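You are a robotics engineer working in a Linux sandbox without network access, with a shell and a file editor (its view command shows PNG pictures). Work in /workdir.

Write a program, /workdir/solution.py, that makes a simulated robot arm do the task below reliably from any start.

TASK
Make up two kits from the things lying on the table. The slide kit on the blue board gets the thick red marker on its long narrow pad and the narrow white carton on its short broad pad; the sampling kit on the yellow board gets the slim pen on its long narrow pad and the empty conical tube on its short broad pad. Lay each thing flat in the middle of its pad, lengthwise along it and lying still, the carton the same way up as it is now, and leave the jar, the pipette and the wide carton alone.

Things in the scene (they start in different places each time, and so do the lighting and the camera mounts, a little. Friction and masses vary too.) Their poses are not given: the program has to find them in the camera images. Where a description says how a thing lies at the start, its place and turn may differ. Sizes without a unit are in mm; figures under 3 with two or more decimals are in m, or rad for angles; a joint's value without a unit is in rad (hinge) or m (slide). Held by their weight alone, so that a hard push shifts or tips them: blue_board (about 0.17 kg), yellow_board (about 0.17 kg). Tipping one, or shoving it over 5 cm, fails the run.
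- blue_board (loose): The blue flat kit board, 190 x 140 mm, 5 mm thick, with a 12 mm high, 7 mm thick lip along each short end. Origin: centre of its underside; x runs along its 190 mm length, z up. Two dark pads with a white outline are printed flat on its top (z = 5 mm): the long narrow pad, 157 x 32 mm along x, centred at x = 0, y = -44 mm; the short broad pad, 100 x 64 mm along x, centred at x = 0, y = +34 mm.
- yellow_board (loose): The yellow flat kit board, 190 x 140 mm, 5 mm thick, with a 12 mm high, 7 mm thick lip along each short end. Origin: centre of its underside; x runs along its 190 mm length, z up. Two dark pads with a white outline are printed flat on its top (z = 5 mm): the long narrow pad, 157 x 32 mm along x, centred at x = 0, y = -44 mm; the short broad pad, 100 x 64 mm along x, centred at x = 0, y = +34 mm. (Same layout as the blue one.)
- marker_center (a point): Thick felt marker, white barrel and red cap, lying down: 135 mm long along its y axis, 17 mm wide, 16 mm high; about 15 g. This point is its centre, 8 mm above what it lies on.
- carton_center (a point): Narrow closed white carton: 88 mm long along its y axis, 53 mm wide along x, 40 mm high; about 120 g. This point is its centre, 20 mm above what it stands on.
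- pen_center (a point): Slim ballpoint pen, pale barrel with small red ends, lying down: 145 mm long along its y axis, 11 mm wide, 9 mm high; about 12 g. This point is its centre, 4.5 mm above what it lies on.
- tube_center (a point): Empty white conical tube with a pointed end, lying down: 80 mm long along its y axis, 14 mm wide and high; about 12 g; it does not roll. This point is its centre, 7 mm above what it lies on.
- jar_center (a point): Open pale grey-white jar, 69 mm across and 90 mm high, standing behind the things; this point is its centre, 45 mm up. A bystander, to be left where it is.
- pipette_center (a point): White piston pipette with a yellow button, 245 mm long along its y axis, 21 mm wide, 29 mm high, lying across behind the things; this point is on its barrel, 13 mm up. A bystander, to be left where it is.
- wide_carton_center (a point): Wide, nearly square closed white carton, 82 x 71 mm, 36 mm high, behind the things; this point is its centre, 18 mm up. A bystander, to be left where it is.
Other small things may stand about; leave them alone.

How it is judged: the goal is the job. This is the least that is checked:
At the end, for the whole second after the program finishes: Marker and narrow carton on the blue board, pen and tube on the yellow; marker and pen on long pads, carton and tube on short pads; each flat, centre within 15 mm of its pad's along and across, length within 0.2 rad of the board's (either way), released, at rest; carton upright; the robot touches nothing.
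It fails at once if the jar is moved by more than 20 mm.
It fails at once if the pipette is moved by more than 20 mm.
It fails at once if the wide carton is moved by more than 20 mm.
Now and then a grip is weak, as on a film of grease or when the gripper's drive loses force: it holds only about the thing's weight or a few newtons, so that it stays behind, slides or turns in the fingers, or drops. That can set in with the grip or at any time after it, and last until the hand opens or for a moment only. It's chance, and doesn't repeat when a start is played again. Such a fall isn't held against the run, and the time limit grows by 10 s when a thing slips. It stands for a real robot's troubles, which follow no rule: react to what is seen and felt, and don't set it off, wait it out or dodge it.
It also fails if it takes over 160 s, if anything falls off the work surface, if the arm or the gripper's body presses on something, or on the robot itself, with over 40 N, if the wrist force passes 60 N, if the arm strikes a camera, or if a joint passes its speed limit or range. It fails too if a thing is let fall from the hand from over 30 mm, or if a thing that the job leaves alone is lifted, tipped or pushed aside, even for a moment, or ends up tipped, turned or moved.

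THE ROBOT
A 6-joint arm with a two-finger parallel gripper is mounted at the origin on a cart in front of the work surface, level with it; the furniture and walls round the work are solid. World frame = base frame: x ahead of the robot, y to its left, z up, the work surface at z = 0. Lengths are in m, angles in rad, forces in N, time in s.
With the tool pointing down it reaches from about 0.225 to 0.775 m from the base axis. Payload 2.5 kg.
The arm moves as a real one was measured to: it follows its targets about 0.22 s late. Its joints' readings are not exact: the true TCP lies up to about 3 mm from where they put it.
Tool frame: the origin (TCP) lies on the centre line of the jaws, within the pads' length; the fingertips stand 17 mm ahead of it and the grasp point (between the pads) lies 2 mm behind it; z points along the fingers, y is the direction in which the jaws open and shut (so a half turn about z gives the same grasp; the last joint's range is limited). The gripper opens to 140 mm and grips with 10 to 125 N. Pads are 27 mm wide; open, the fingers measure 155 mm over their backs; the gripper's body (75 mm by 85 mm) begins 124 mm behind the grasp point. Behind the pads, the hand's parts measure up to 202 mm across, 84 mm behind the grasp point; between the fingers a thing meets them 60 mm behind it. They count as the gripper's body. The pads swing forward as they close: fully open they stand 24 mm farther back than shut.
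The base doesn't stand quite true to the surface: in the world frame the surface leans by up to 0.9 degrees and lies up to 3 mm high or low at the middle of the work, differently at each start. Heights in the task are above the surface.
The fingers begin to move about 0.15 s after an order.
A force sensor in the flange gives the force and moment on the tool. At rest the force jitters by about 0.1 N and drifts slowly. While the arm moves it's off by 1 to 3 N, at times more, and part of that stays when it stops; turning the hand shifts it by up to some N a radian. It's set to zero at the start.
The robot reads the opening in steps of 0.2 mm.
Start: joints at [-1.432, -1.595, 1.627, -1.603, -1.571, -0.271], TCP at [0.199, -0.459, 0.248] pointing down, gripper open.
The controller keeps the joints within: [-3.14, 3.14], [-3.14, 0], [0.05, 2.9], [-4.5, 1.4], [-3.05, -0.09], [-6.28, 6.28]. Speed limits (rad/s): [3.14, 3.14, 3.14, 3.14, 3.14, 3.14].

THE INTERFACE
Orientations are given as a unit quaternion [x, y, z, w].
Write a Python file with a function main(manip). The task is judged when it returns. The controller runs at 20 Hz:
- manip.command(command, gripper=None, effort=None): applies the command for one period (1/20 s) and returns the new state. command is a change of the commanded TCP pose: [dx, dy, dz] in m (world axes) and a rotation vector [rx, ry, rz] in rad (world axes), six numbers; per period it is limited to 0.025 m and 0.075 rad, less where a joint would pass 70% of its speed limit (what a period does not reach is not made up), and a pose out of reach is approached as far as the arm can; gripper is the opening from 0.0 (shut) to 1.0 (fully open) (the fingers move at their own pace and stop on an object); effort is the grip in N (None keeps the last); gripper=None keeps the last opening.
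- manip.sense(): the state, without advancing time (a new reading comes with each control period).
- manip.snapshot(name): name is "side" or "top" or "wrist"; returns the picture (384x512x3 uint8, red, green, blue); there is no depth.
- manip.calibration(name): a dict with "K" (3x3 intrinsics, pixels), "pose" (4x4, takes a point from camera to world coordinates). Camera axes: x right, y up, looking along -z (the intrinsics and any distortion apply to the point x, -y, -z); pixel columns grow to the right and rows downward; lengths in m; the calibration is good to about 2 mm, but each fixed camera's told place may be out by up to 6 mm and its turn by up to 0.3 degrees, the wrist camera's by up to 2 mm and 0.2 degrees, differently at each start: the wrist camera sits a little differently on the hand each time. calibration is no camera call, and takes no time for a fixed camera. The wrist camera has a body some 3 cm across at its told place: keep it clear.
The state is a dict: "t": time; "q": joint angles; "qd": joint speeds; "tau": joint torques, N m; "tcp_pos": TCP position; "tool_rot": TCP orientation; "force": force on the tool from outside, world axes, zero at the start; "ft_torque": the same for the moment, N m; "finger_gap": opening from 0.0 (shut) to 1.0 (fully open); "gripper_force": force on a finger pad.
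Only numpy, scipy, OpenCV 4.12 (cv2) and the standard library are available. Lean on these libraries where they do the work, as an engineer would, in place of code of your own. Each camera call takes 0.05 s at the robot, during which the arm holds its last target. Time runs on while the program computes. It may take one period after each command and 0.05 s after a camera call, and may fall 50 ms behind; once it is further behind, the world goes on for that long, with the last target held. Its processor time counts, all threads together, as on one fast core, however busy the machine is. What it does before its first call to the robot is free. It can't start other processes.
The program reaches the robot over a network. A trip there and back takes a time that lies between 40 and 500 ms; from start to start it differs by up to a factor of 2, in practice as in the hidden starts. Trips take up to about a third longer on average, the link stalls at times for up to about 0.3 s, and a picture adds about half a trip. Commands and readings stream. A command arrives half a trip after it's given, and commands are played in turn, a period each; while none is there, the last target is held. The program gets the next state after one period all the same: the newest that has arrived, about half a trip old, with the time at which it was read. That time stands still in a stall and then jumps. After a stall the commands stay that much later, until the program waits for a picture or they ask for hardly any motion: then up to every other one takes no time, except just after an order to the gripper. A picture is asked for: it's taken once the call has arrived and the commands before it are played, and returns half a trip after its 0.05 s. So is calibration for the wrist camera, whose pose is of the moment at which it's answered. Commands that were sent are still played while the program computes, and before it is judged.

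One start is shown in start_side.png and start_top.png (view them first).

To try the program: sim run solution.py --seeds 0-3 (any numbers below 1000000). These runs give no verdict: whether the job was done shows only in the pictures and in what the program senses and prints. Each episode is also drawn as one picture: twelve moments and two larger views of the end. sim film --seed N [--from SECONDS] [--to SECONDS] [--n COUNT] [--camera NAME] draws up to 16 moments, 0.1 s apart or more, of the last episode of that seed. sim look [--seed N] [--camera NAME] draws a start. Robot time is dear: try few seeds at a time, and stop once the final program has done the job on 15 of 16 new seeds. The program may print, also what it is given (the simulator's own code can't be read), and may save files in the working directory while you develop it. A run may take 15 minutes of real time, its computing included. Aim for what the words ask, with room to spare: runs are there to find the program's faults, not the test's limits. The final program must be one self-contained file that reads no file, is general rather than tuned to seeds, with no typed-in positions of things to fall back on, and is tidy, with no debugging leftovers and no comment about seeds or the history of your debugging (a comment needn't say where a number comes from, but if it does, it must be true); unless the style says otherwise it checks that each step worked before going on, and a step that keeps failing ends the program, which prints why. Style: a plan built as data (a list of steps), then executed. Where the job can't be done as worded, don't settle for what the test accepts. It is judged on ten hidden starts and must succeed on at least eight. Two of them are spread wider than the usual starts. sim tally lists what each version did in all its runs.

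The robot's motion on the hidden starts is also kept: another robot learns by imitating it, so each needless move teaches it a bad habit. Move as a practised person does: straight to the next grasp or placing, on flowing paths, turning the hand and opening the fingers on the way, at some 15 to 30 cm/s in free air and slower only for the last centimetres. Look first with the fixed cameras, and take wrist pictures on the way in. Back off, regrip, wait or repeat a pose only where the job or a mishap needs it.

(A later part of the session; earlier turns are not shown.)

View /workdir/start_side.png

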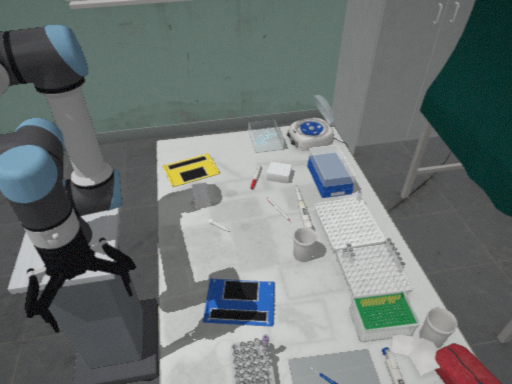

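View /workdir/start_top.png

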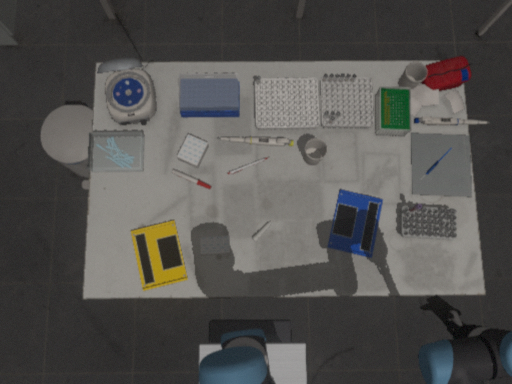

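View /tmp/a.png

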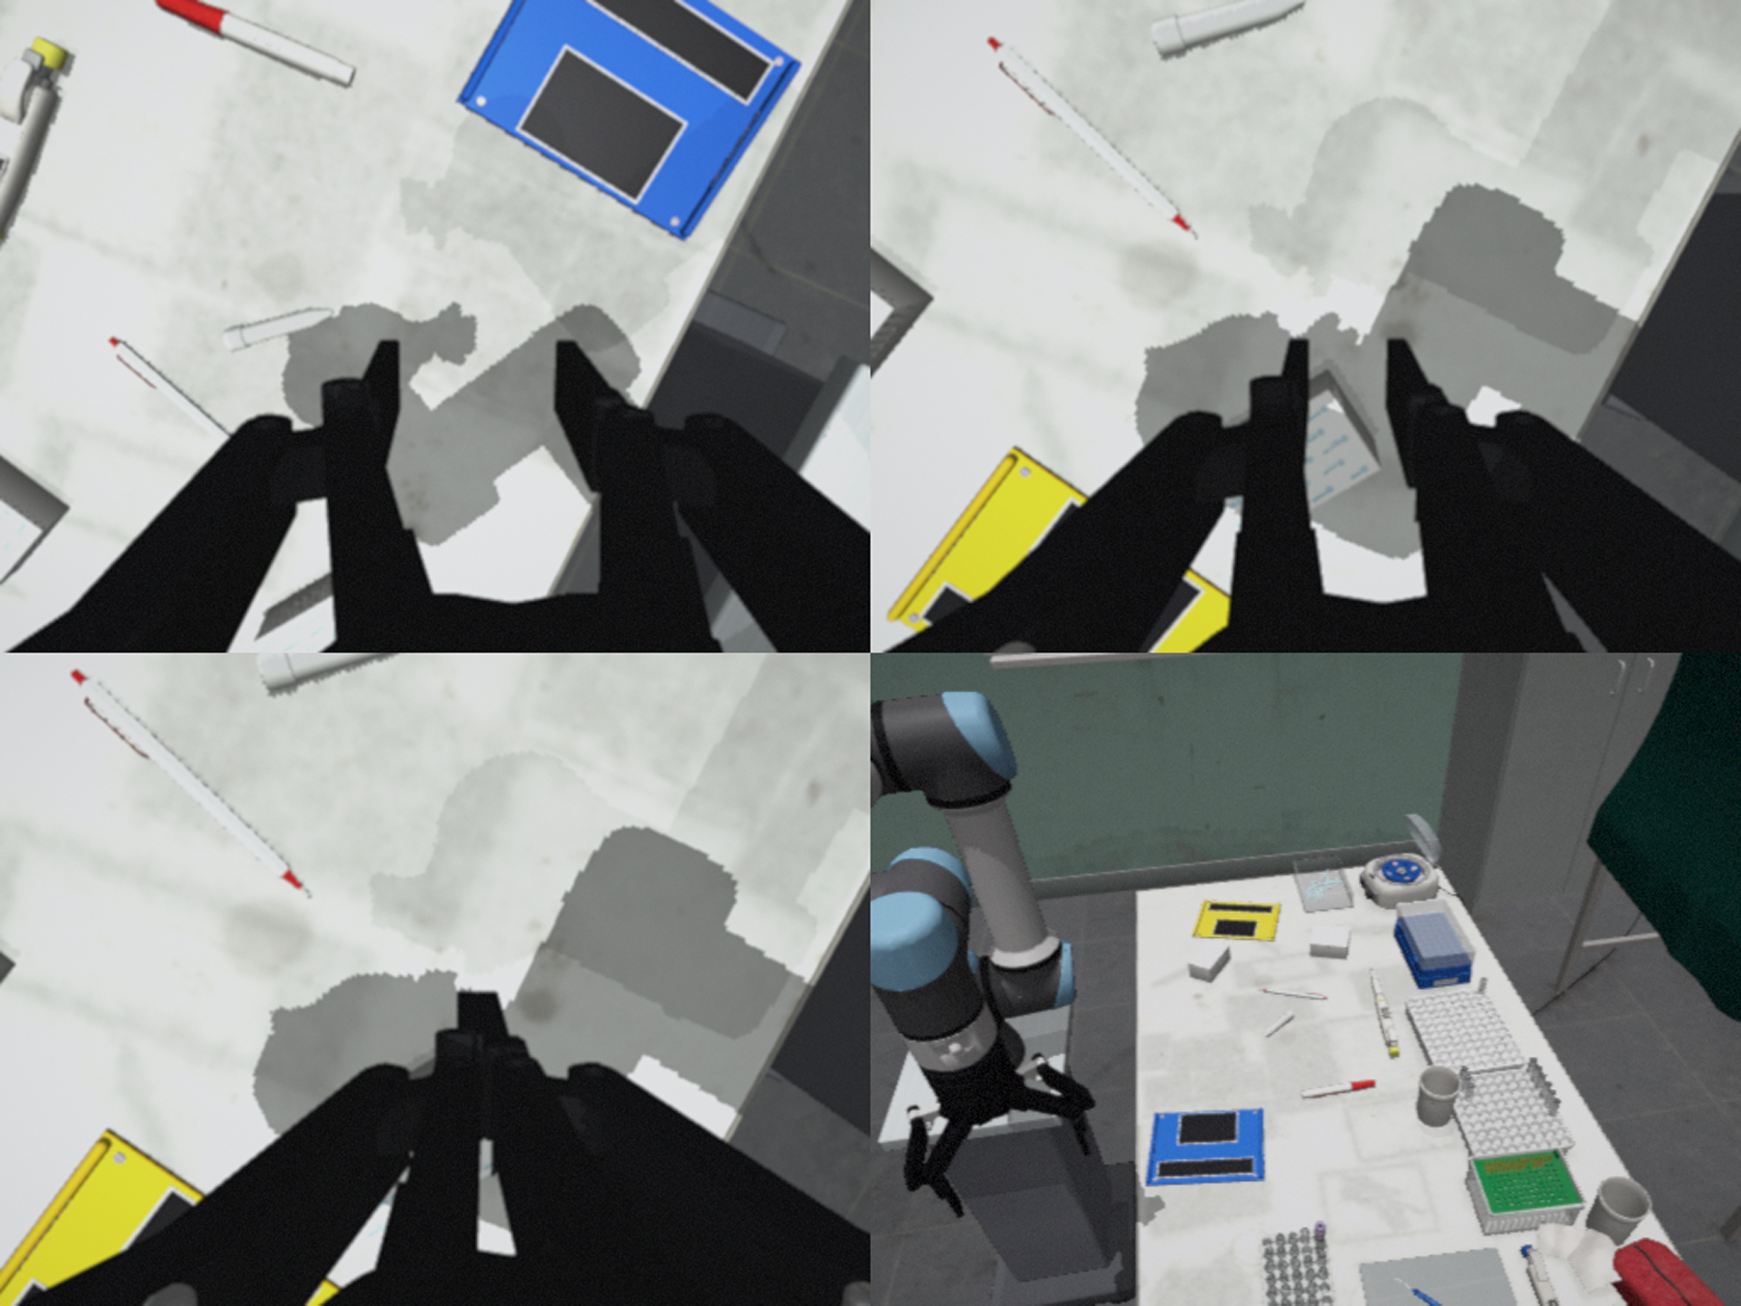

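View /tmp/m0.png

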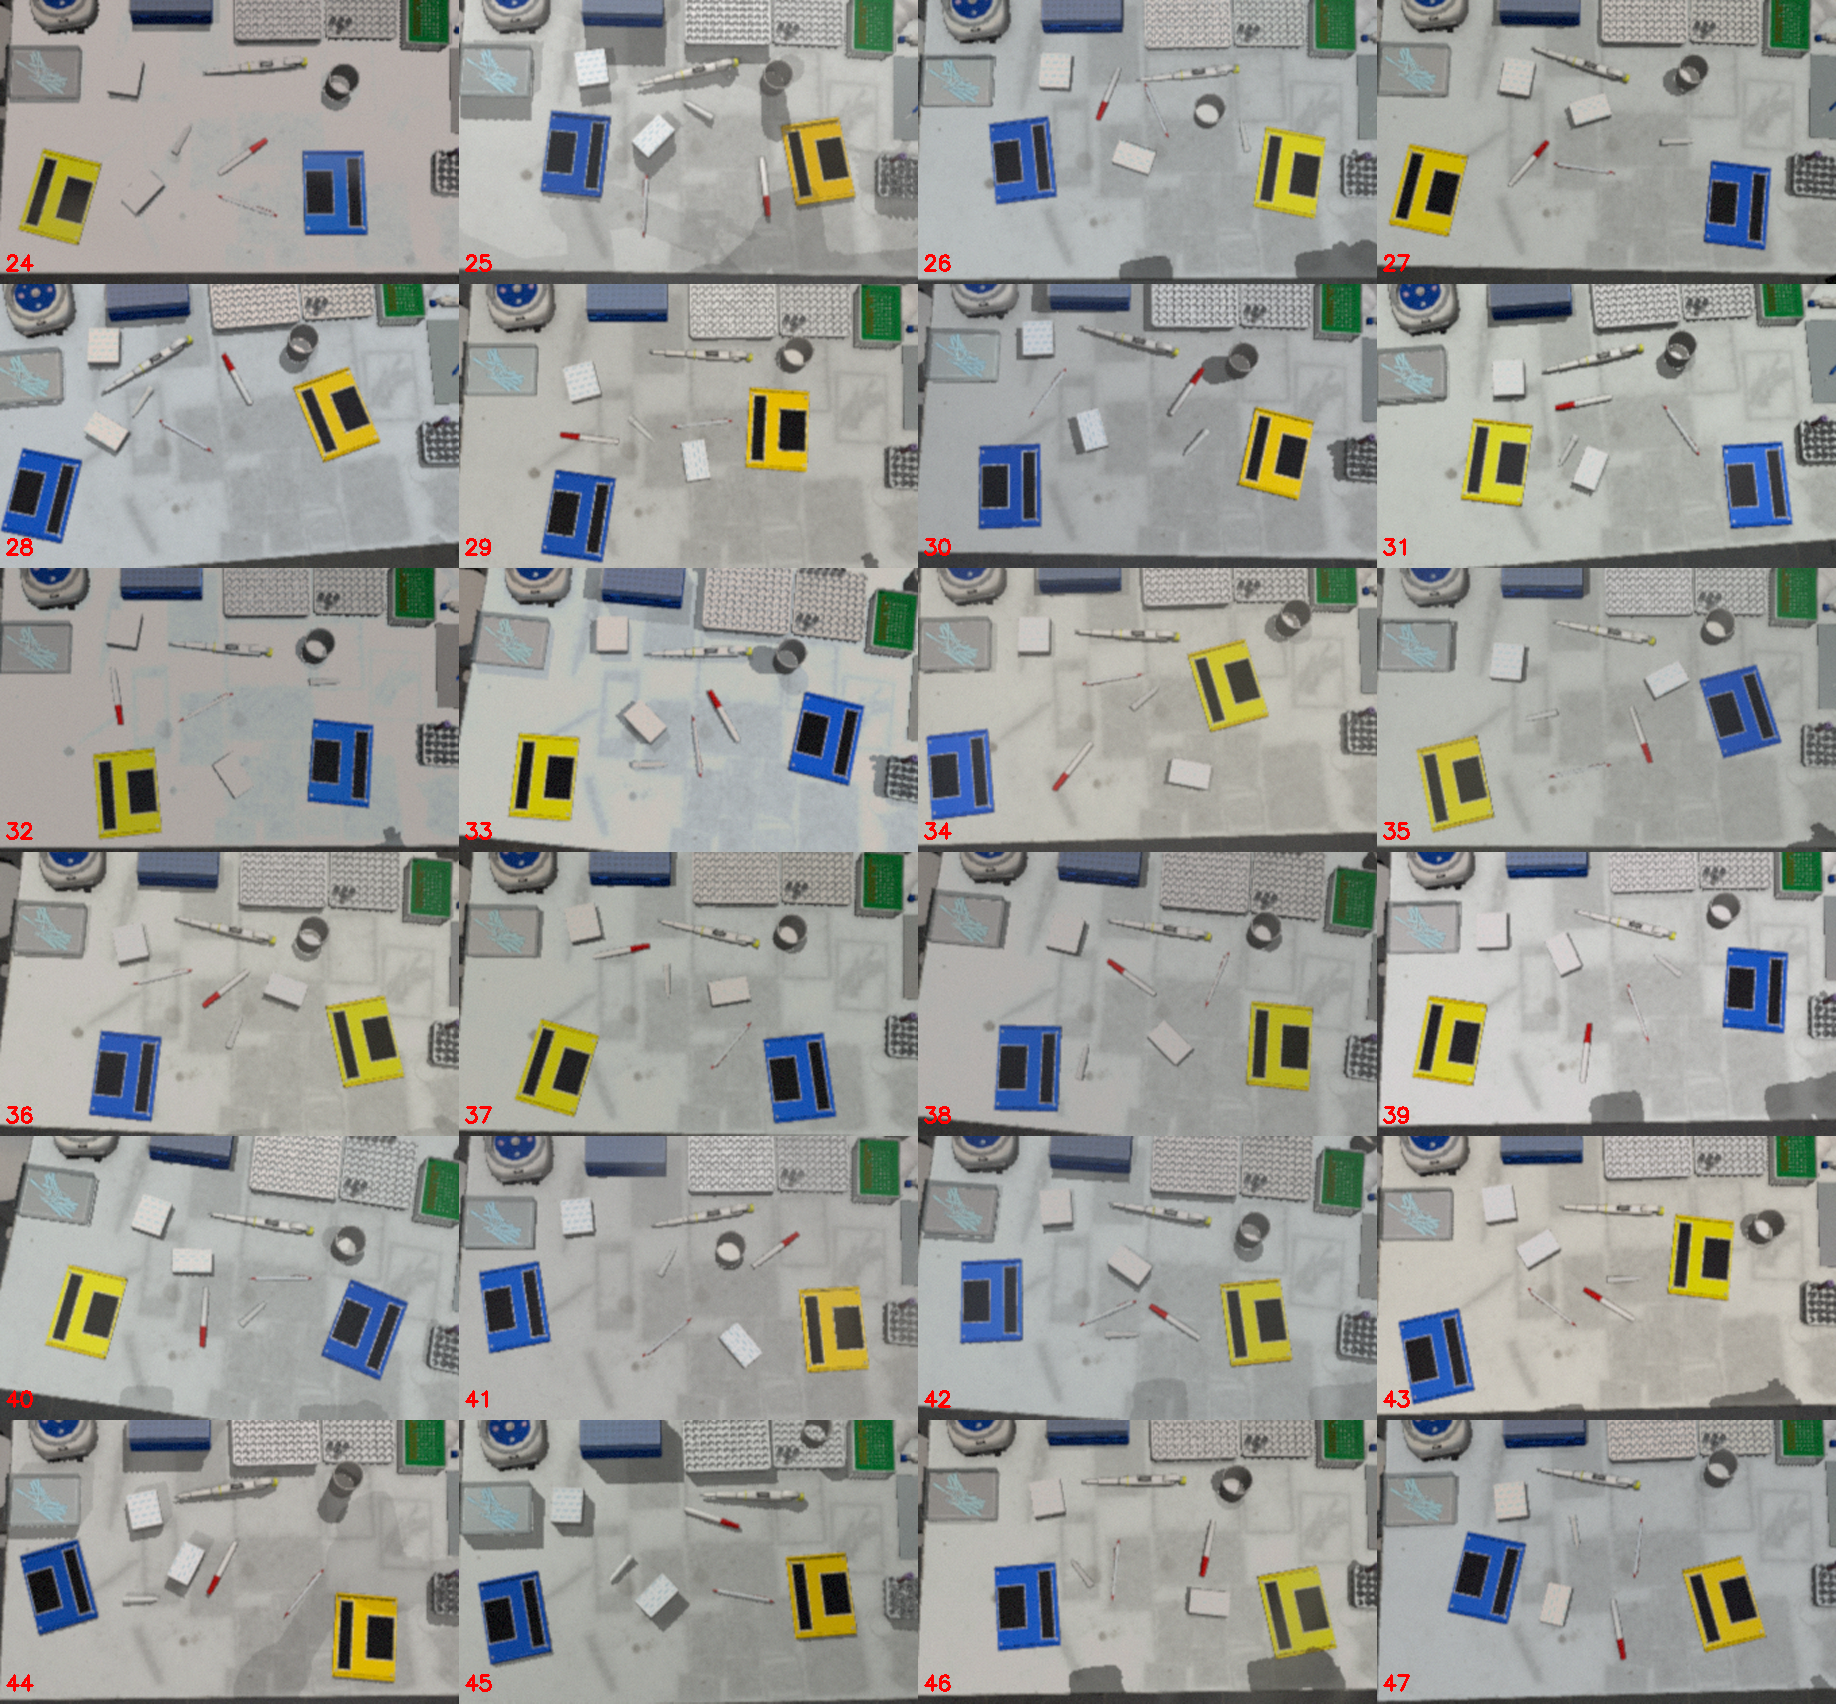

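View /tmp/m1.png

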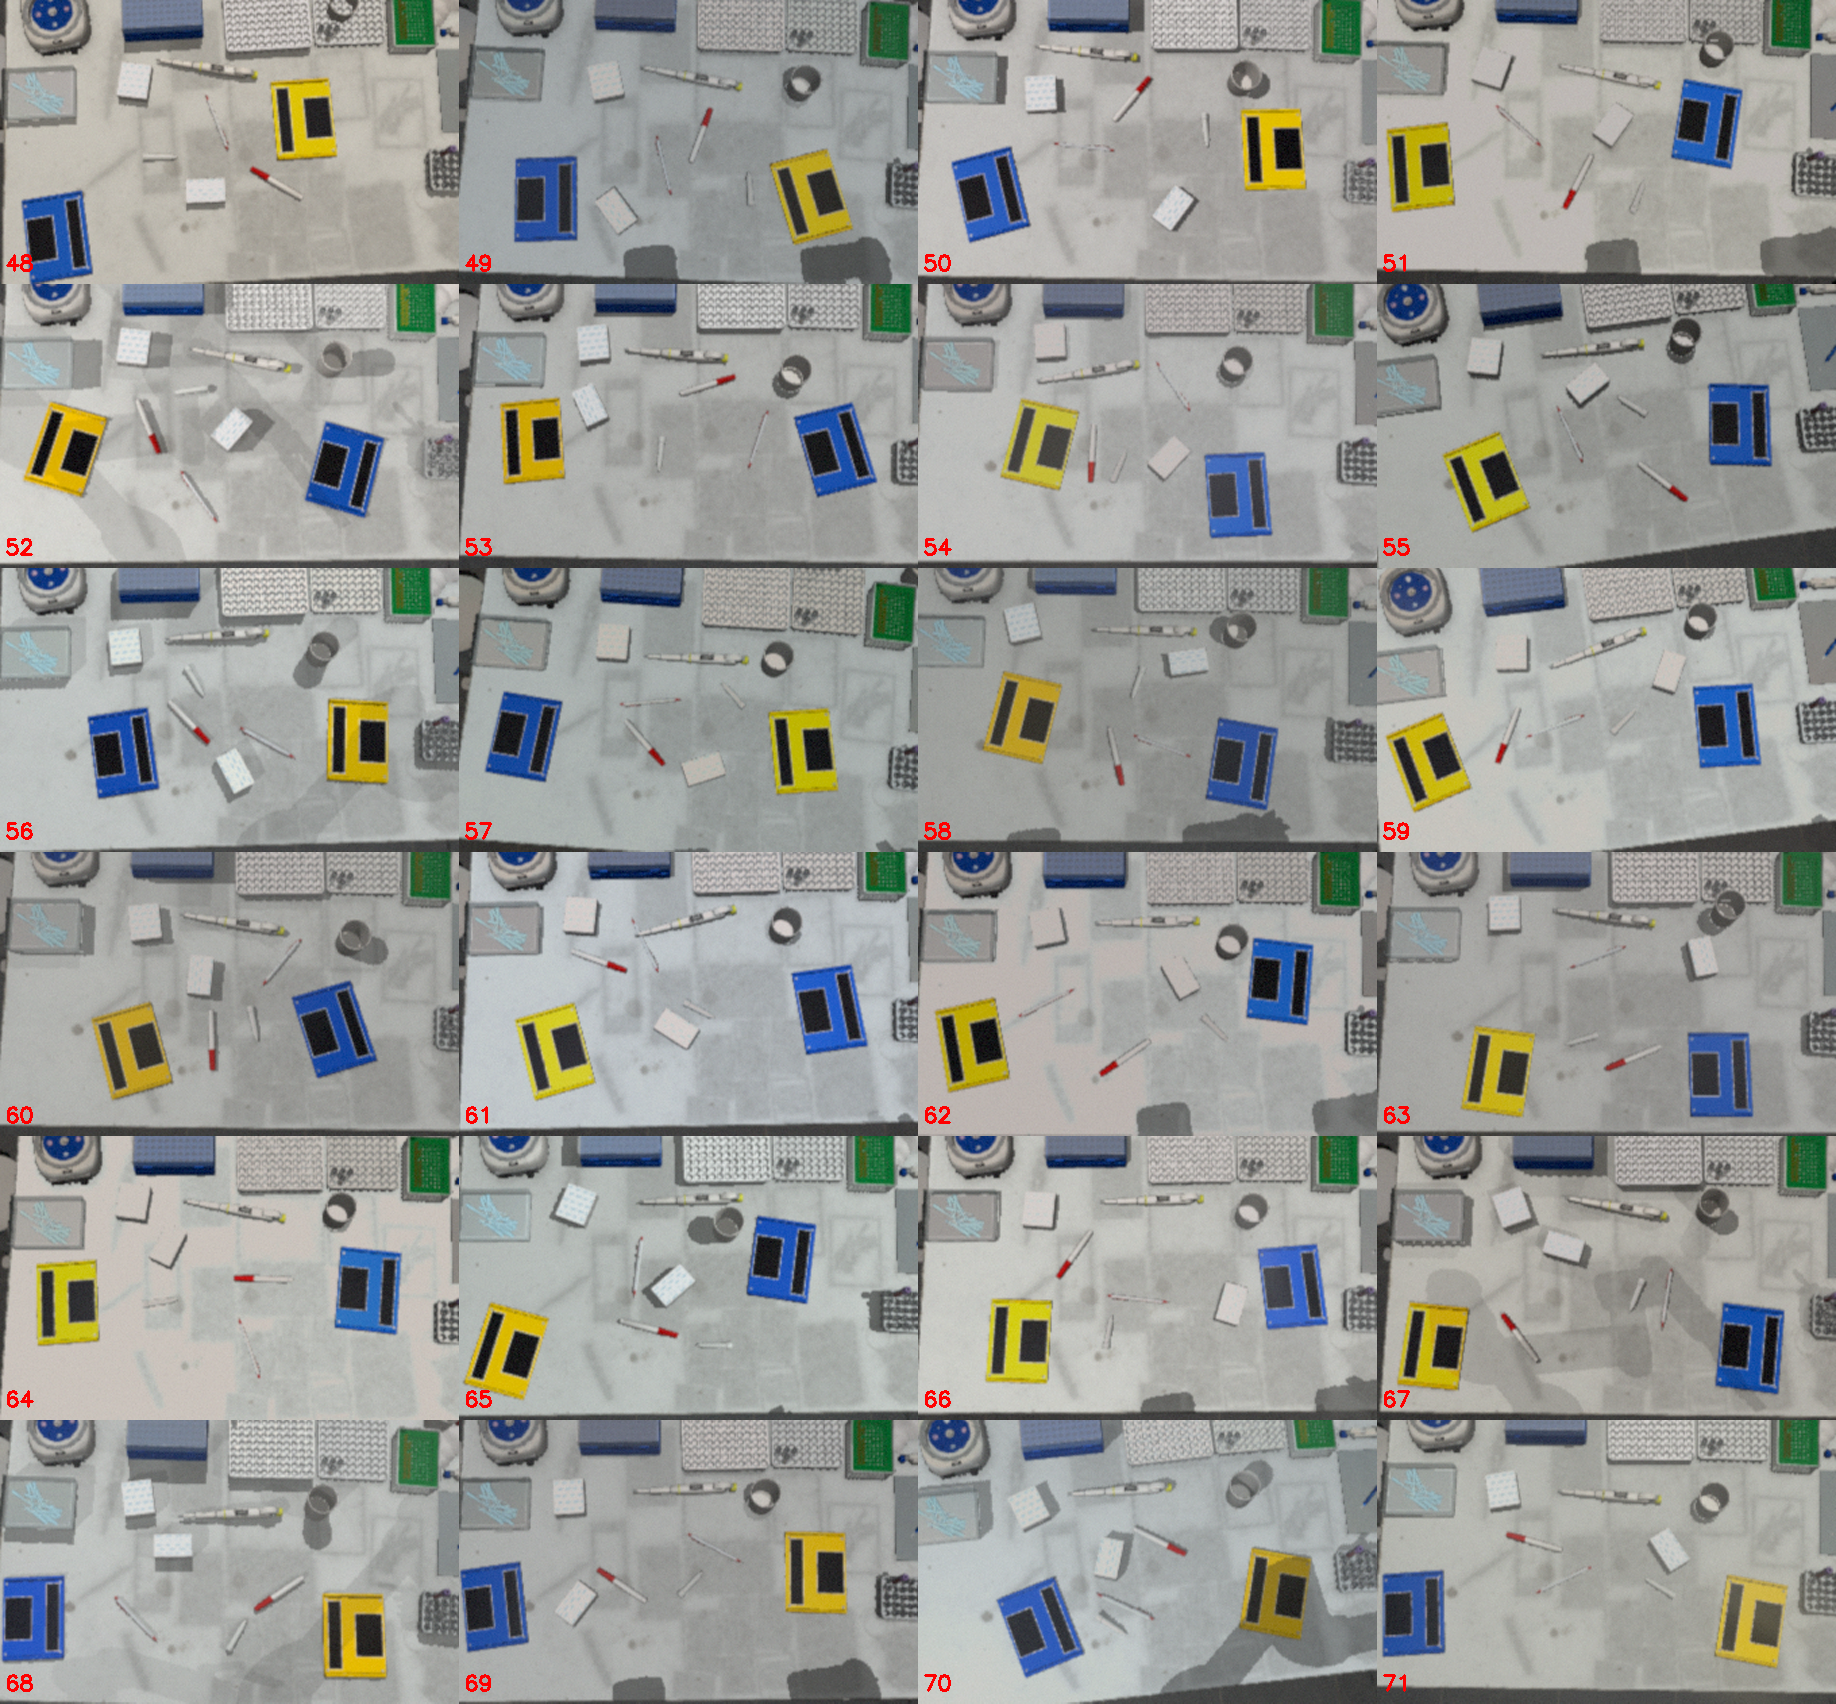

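```bash
cd /workdir; for s in $(seq 72 159); do for c in top side; do p=$(sim look --seed $s --camera $c | awk '{print $2}'); mv $p looks/${c}_$s.png; done; done; rm -f pics/look_*; cp start_top.png looks/top_999.png; cp start_side.png looks/side_999.png
cat > reg.py <<'E'
import cv2,numpy as np,pickle,glob
out,_=pickle.load(open('data/probe0.pkl','rb'))
F=np.diag([1,-1,-1,1.])
def proj(c,P):
    T=np.linalg.inv(c['pose']@F); p=(P@T[:3,:3].T+T[:3,3])@c['K'].T; return p[:,:2]/p[:,2:]
def back(c,uv,z=0):
    T=c['pose']@F; d=np.c_[uv,np.ones(len(uv))]@np.linalg.inv(c['K']).T@T[:3,:3].T
    return T[:3,3]+d*((z-T[2,3])/d[:,2])[:,None]
sift=cv2.SIFT_create(contrastThreshold=0.01)
def feat(im,mask=None):
    g=cv2.resize(cv2.cvtColor(im,cv2.COLOR_BGR2GRAY),None,fx=2,fy=2,interpolation=cv2.INTER_CUBIC)
    k,d=sift.detectAndCompute(g,mask); return (np.array([p.pt for p in k])-.5)/2,d
seeds=sorted(int(f.split('_')[1][:-4]) for f in glob.glob('looks/top_*'))
cal={s:{} for s in seeds}
for o in out[:2]:
    n=o['n'];c=o['c']; p,d=feat(cv2.imread(f'looks/{n}_5.png')); W=back(c,p,0.0)
    ok=(W[:,0]>.24)&(W[:,0]<1.08)&(abs(W[:,1])<.68); p,d,W=p[ok],d[ok],W[ok]
    W=np.where((W[:,0]>.72)[:,None],back(c,p,.03),W)
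    for s in seeds:
        q,e=feat(cv2.imread(f'looks/{n}_{s}.png'))
        M=[a for a,b in cv2.BFMatcher().knnMatch(d,e,k=2) if a.distance<.85*b.distance]
        A=W[[m.queryIdx for m in M]];B=q[[m.trainIdx for m in M]]
        T=np.linalg.inv(c['pose']@F); rv=cv2.Rodrigues(T[:3,:3])[0]
        H,inl=cv2.findHomography(p[[m.queryIdx for m in M]],B,cv2.RANSAC,1.5); inl=inl.ravel()>0
        from scipy.optimize import least_squares
        from scipy.spatial.transform import Rotation as R
        def mk(x):
            P=c['pose'].copy();P[:3,:3]=R.from_rotvec(x[:3]).as_matrix()@P[:3,:3];P[:3,3]+=x[3:6]
            K=c['K'].copy();K[0,0]*=1+x[6];K[1,1]*=1+x[6];K[:2,2]+=x[7:9]
            return dict(K=K,pose=P)
        r=least_squares(lambda x:np.r_[(proj(mk(x),A[inl])-B[inl]).ravel(),x[3:6]/.04,x[6]/.02,x[7:9]/10],np.zeros(9),loss='soft_l1')
        cal[s][n]=mk(r.x)
        if s<8 or inl.sum()<25: print(n,s,inl.sum(),r.x.round(3),np.std(r.fun).round(2))
pickle.dump(cal,open('data/cal.pkl','wb'))
E
python3 reg.py
cat > orth.py <<'E'
import cv2,numpy as np,pickle,sys
cal=pickle.load(open('data/cal.pkl','rb'));F=np.diag([1,-1,-1,1.])
def o(s,n,z=0,r=.002):
    c=cal[s][n];P=c['K']@np.linalg.inv(c['pose']@F)[:3]
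    H=P@np.array([[0,-r,.85],[-r,0,.45],[0,0,z],[0,0,1]])
    return cv2.warpPerspective(cv2.imread(f'looks/{n}_{s}.png'),H,(450,310),flags=cv2.INTER_CUBIC|cv2.WARP_INVERSE_MAP)
rows=[np.hstack([cv2.convertScaleAbs(o(s,'top'),alpha=1.4),o(s,'side')]) for s in map(int,sys.argv[1:])]
cv2.imwrite('/tmp/a.png',np.vstack([np.hstack(rows[i:i+2]) for i in range(0,len(rows),2)]))
E
python3 orth.py 4 5 8 15 20 23 24 32 64 999
```

View /tmp/a.png

```text
top 0 225 [-0.005  0.     0.04   0.015  0.016 -0.018  0.009 -1.486 -2.224] 0.46
top 1 274 [-0.009  0.026  0.015  0.028 -0.005 -0.016  0.009  1.312 -3.053] 0.42
top 2 190 [ 7.000e-03  9.000e-03  7.000e-03  7.000e-03 -1.300e-02 -2.000e-03
  3.000e-03  7.920e-01 -2.584e+00] 0.43
top 3 292 [ 0.005  0.018  0.02   0.018 -0.012 -0.005  0.005  2.077 -0.853] 0.38
top 4 379 [-5.000e-03  0.000e+00  6.000e-03  3.100e-02 -2.000e-03 -1.100e-02
  1.300e-02 -1.700e-02 -3.455e+00] 0.36
top 5 2697 [0. 0. 0. 0. 0. 0. 0. 0. 0.] 0.0
top 6 324 [ 0.     0.017  0.055  0.016 -0.018 -0.006 -0.    -0.69  -1.741] 0.37
top 7 346 [-0.026  0.024  0.016  0.028  0.003 -0.019  0.011  2.366 -2.412] 0.39
side 0 235 [-0.007  0.    -0.035 -0.034 -0.001  0.003  0.003 -0.569 -0.893] 0.41
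side 1 190 [-0.035 -0.003 -0.011 -0.017  0.007  0.017  0.001 -0.221 -0.077] 0.39
side 2 217 [ 0.    -0.002 -0.028 -0.011  0.001  0.013  0.     0.916  0.078] 0.36
side 3 315 [-0.011 -0.033 -0.009 -0.032 -0.004  0.01  -0.001 -0.388 -0.622] 0.38
side 4 376 [-0.02  -0.033 -0.022 -0.027  0.009  0.025  0.005  1.315 -2.352] 0.36
side 5 2301 [0. 0. 0. 0. 0. 0. 0. 0. 0.] 0.0
side 6 294 [-0.012 -0.017 -0.014 -0.027 -0.004  0.013 -0.004  0.74   1.054] 0.38
side 7 342 [ 3.000e-03 -2.800e-02  1.000e-03 -2.700e-02 -1.700e-02 -1.200e-02
 -2.000e-03 -1.914e+00  1.267e+00] 0.39
side 151 22 [-0.019 -0.011 -0.015 -0.024  0.01   0.     0.003  0.04   1.317] 0.38
side 154 22 [ 4.7000e-02 -5.0000e-03  5.0000e-03 -1.6000e-02  3.1000e-02 -1.0000e-03
 -1.8000e-02 -8.3520e+00 -2.8175e+01] 0.56
```

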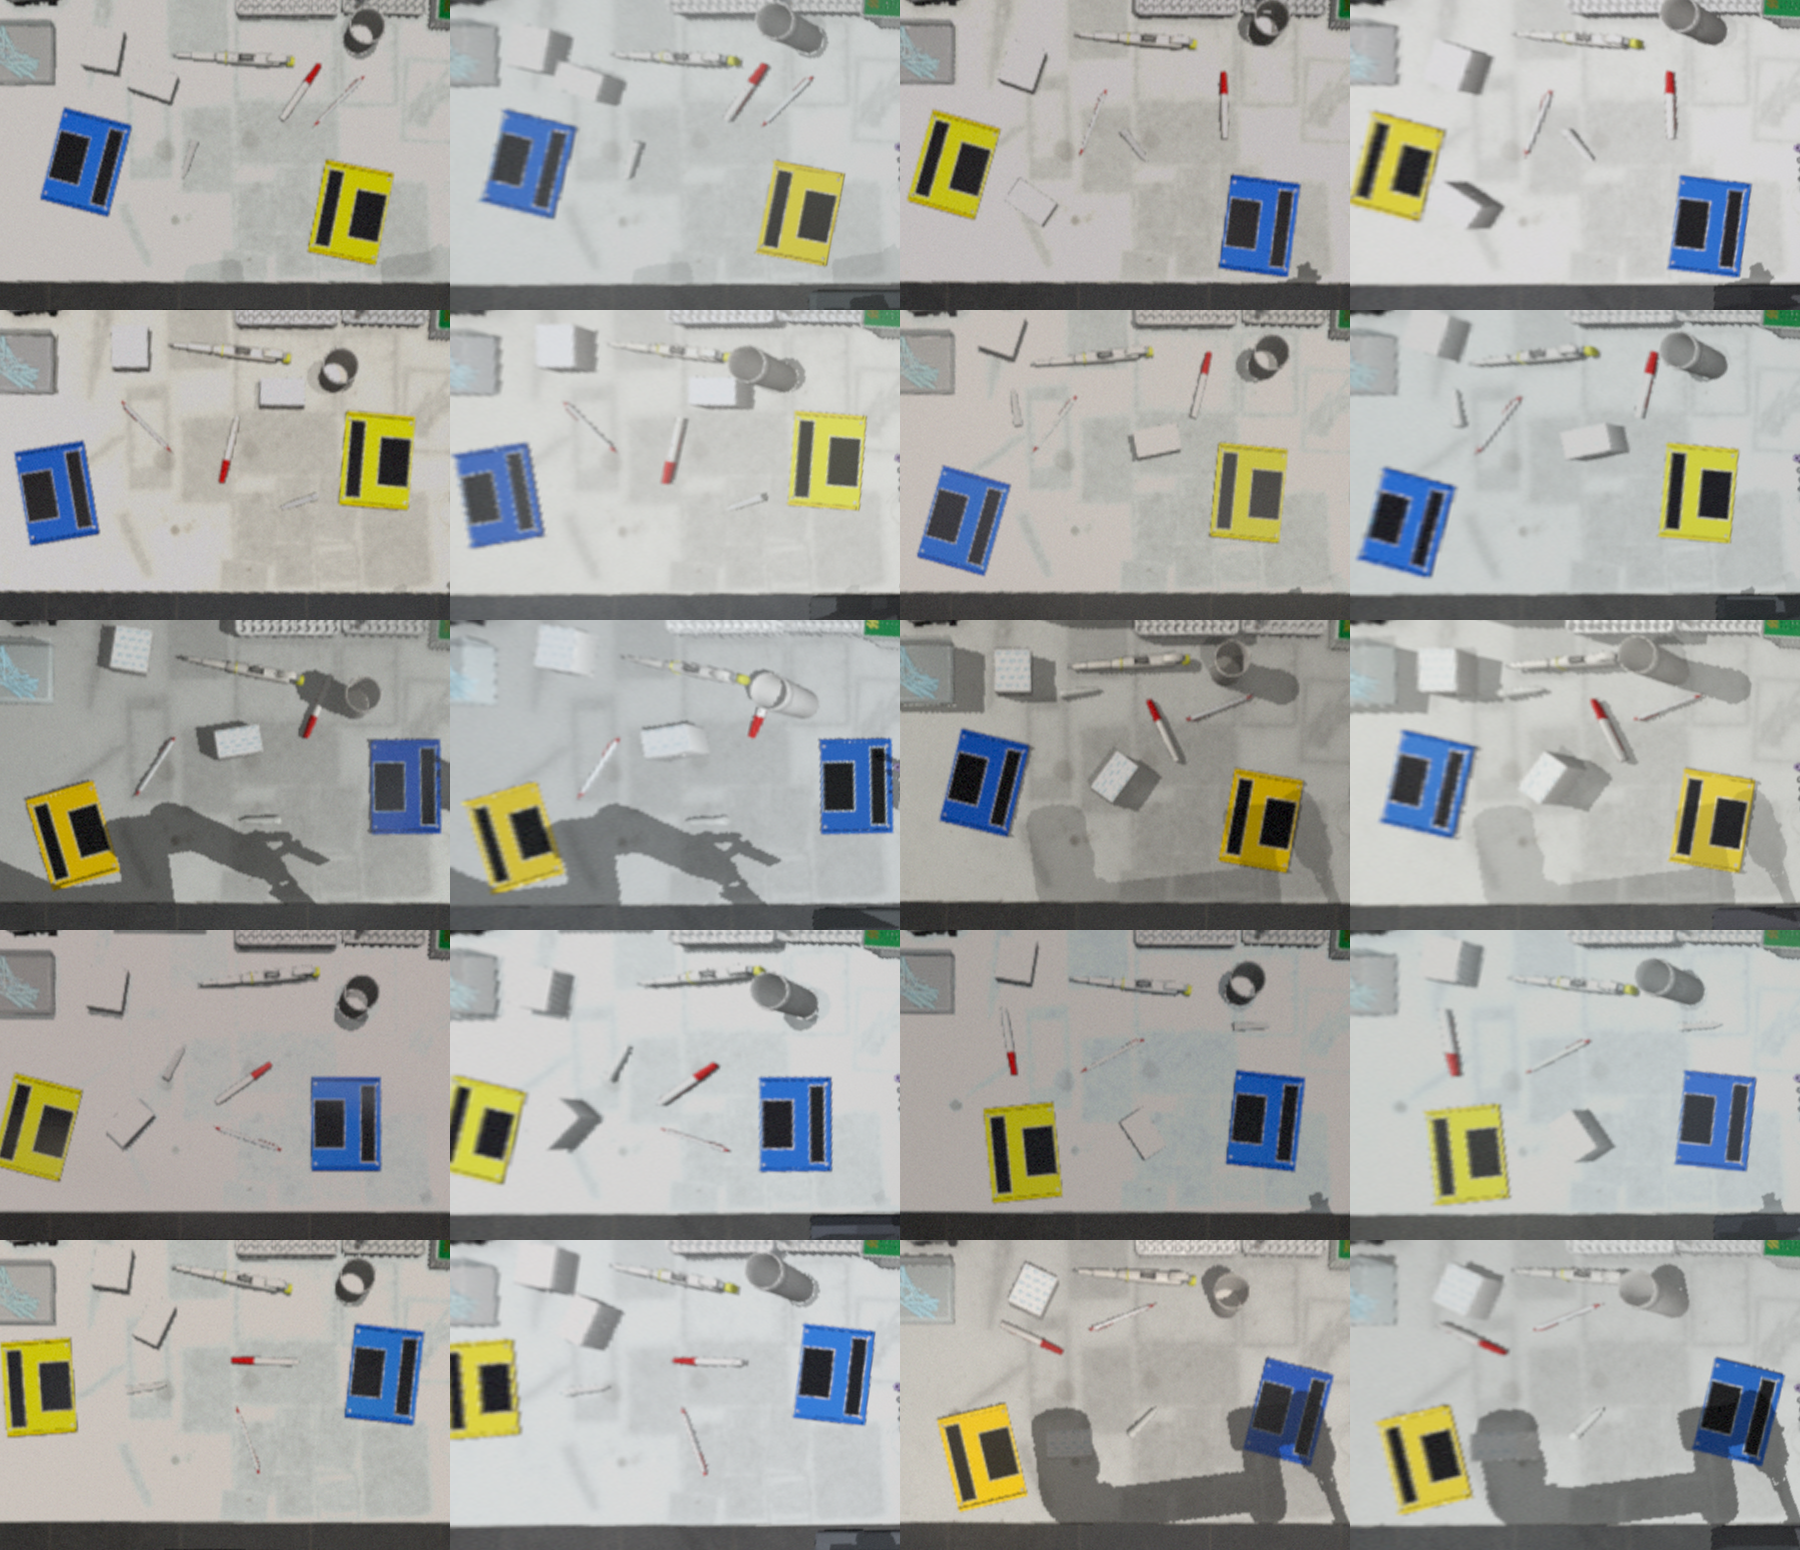

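```bash
cd /workdir; cat > t.py <<'E'
import cv2,numpy as np,pickle
out,_=pickle.load(open('data/probe0.pkl','rb'));F=np.diag([1,-1,-1,1.])
def back(c,uv,z=0):
    uv=np.array(uv,float);T=c['pose']@F; d=np.c_[uv,np.ones(len(uv))]@np.linalg.inv(c['K']).T@T[:3,:3].T
    return T[:3,3]+d*((z-T[2,3])/d[:,2])[:,None]
def rect(o,a,b,z,L=.2,W=.05,r=.000125):
    c=o['c'];a,b=back(c,np.array([a,b])/1.7,z);m=(a+b)/2;u=(b-a)/np.linalg.norm(b-a);v=np.cross(u,[0,0,1])
    P=c['K']@np.linalg.inv(c['pose']@F)[:3]
    H=P@np.c_[np.r_[u*r,0],np.r_[v*r,0],np.r_[m-u*L/2-v*W/2,1]]
    im=cv2.warpPerspective(o['im'][...,::-1].copy(),H,(int(L/r),int(W/r)),flags=cv2.INTER_CUBIC|cv2.WARP_INVERSE_MAP)
    for k in range(0,1600,80): cv2.line(im,(k,0),(k,12),(0,0,0),1)
    return im
cv2.imwrite('/tmp/a.png',np.vstack([rect(out[5],(158,0),(353,78),.008,W=.04),rect(out[9],(75,670-653),(310,895-653),.0045,W=.03),rect(out[5],(225,340),(332,312),.007,W=.03),rect(out[6],(1155-870,40),(1320-870,-2),.007,W=.03),rect(out[5],(545,88),(662,162),.005,W=.09)]))
E
python3 t.py
```

View /tmp/a.png

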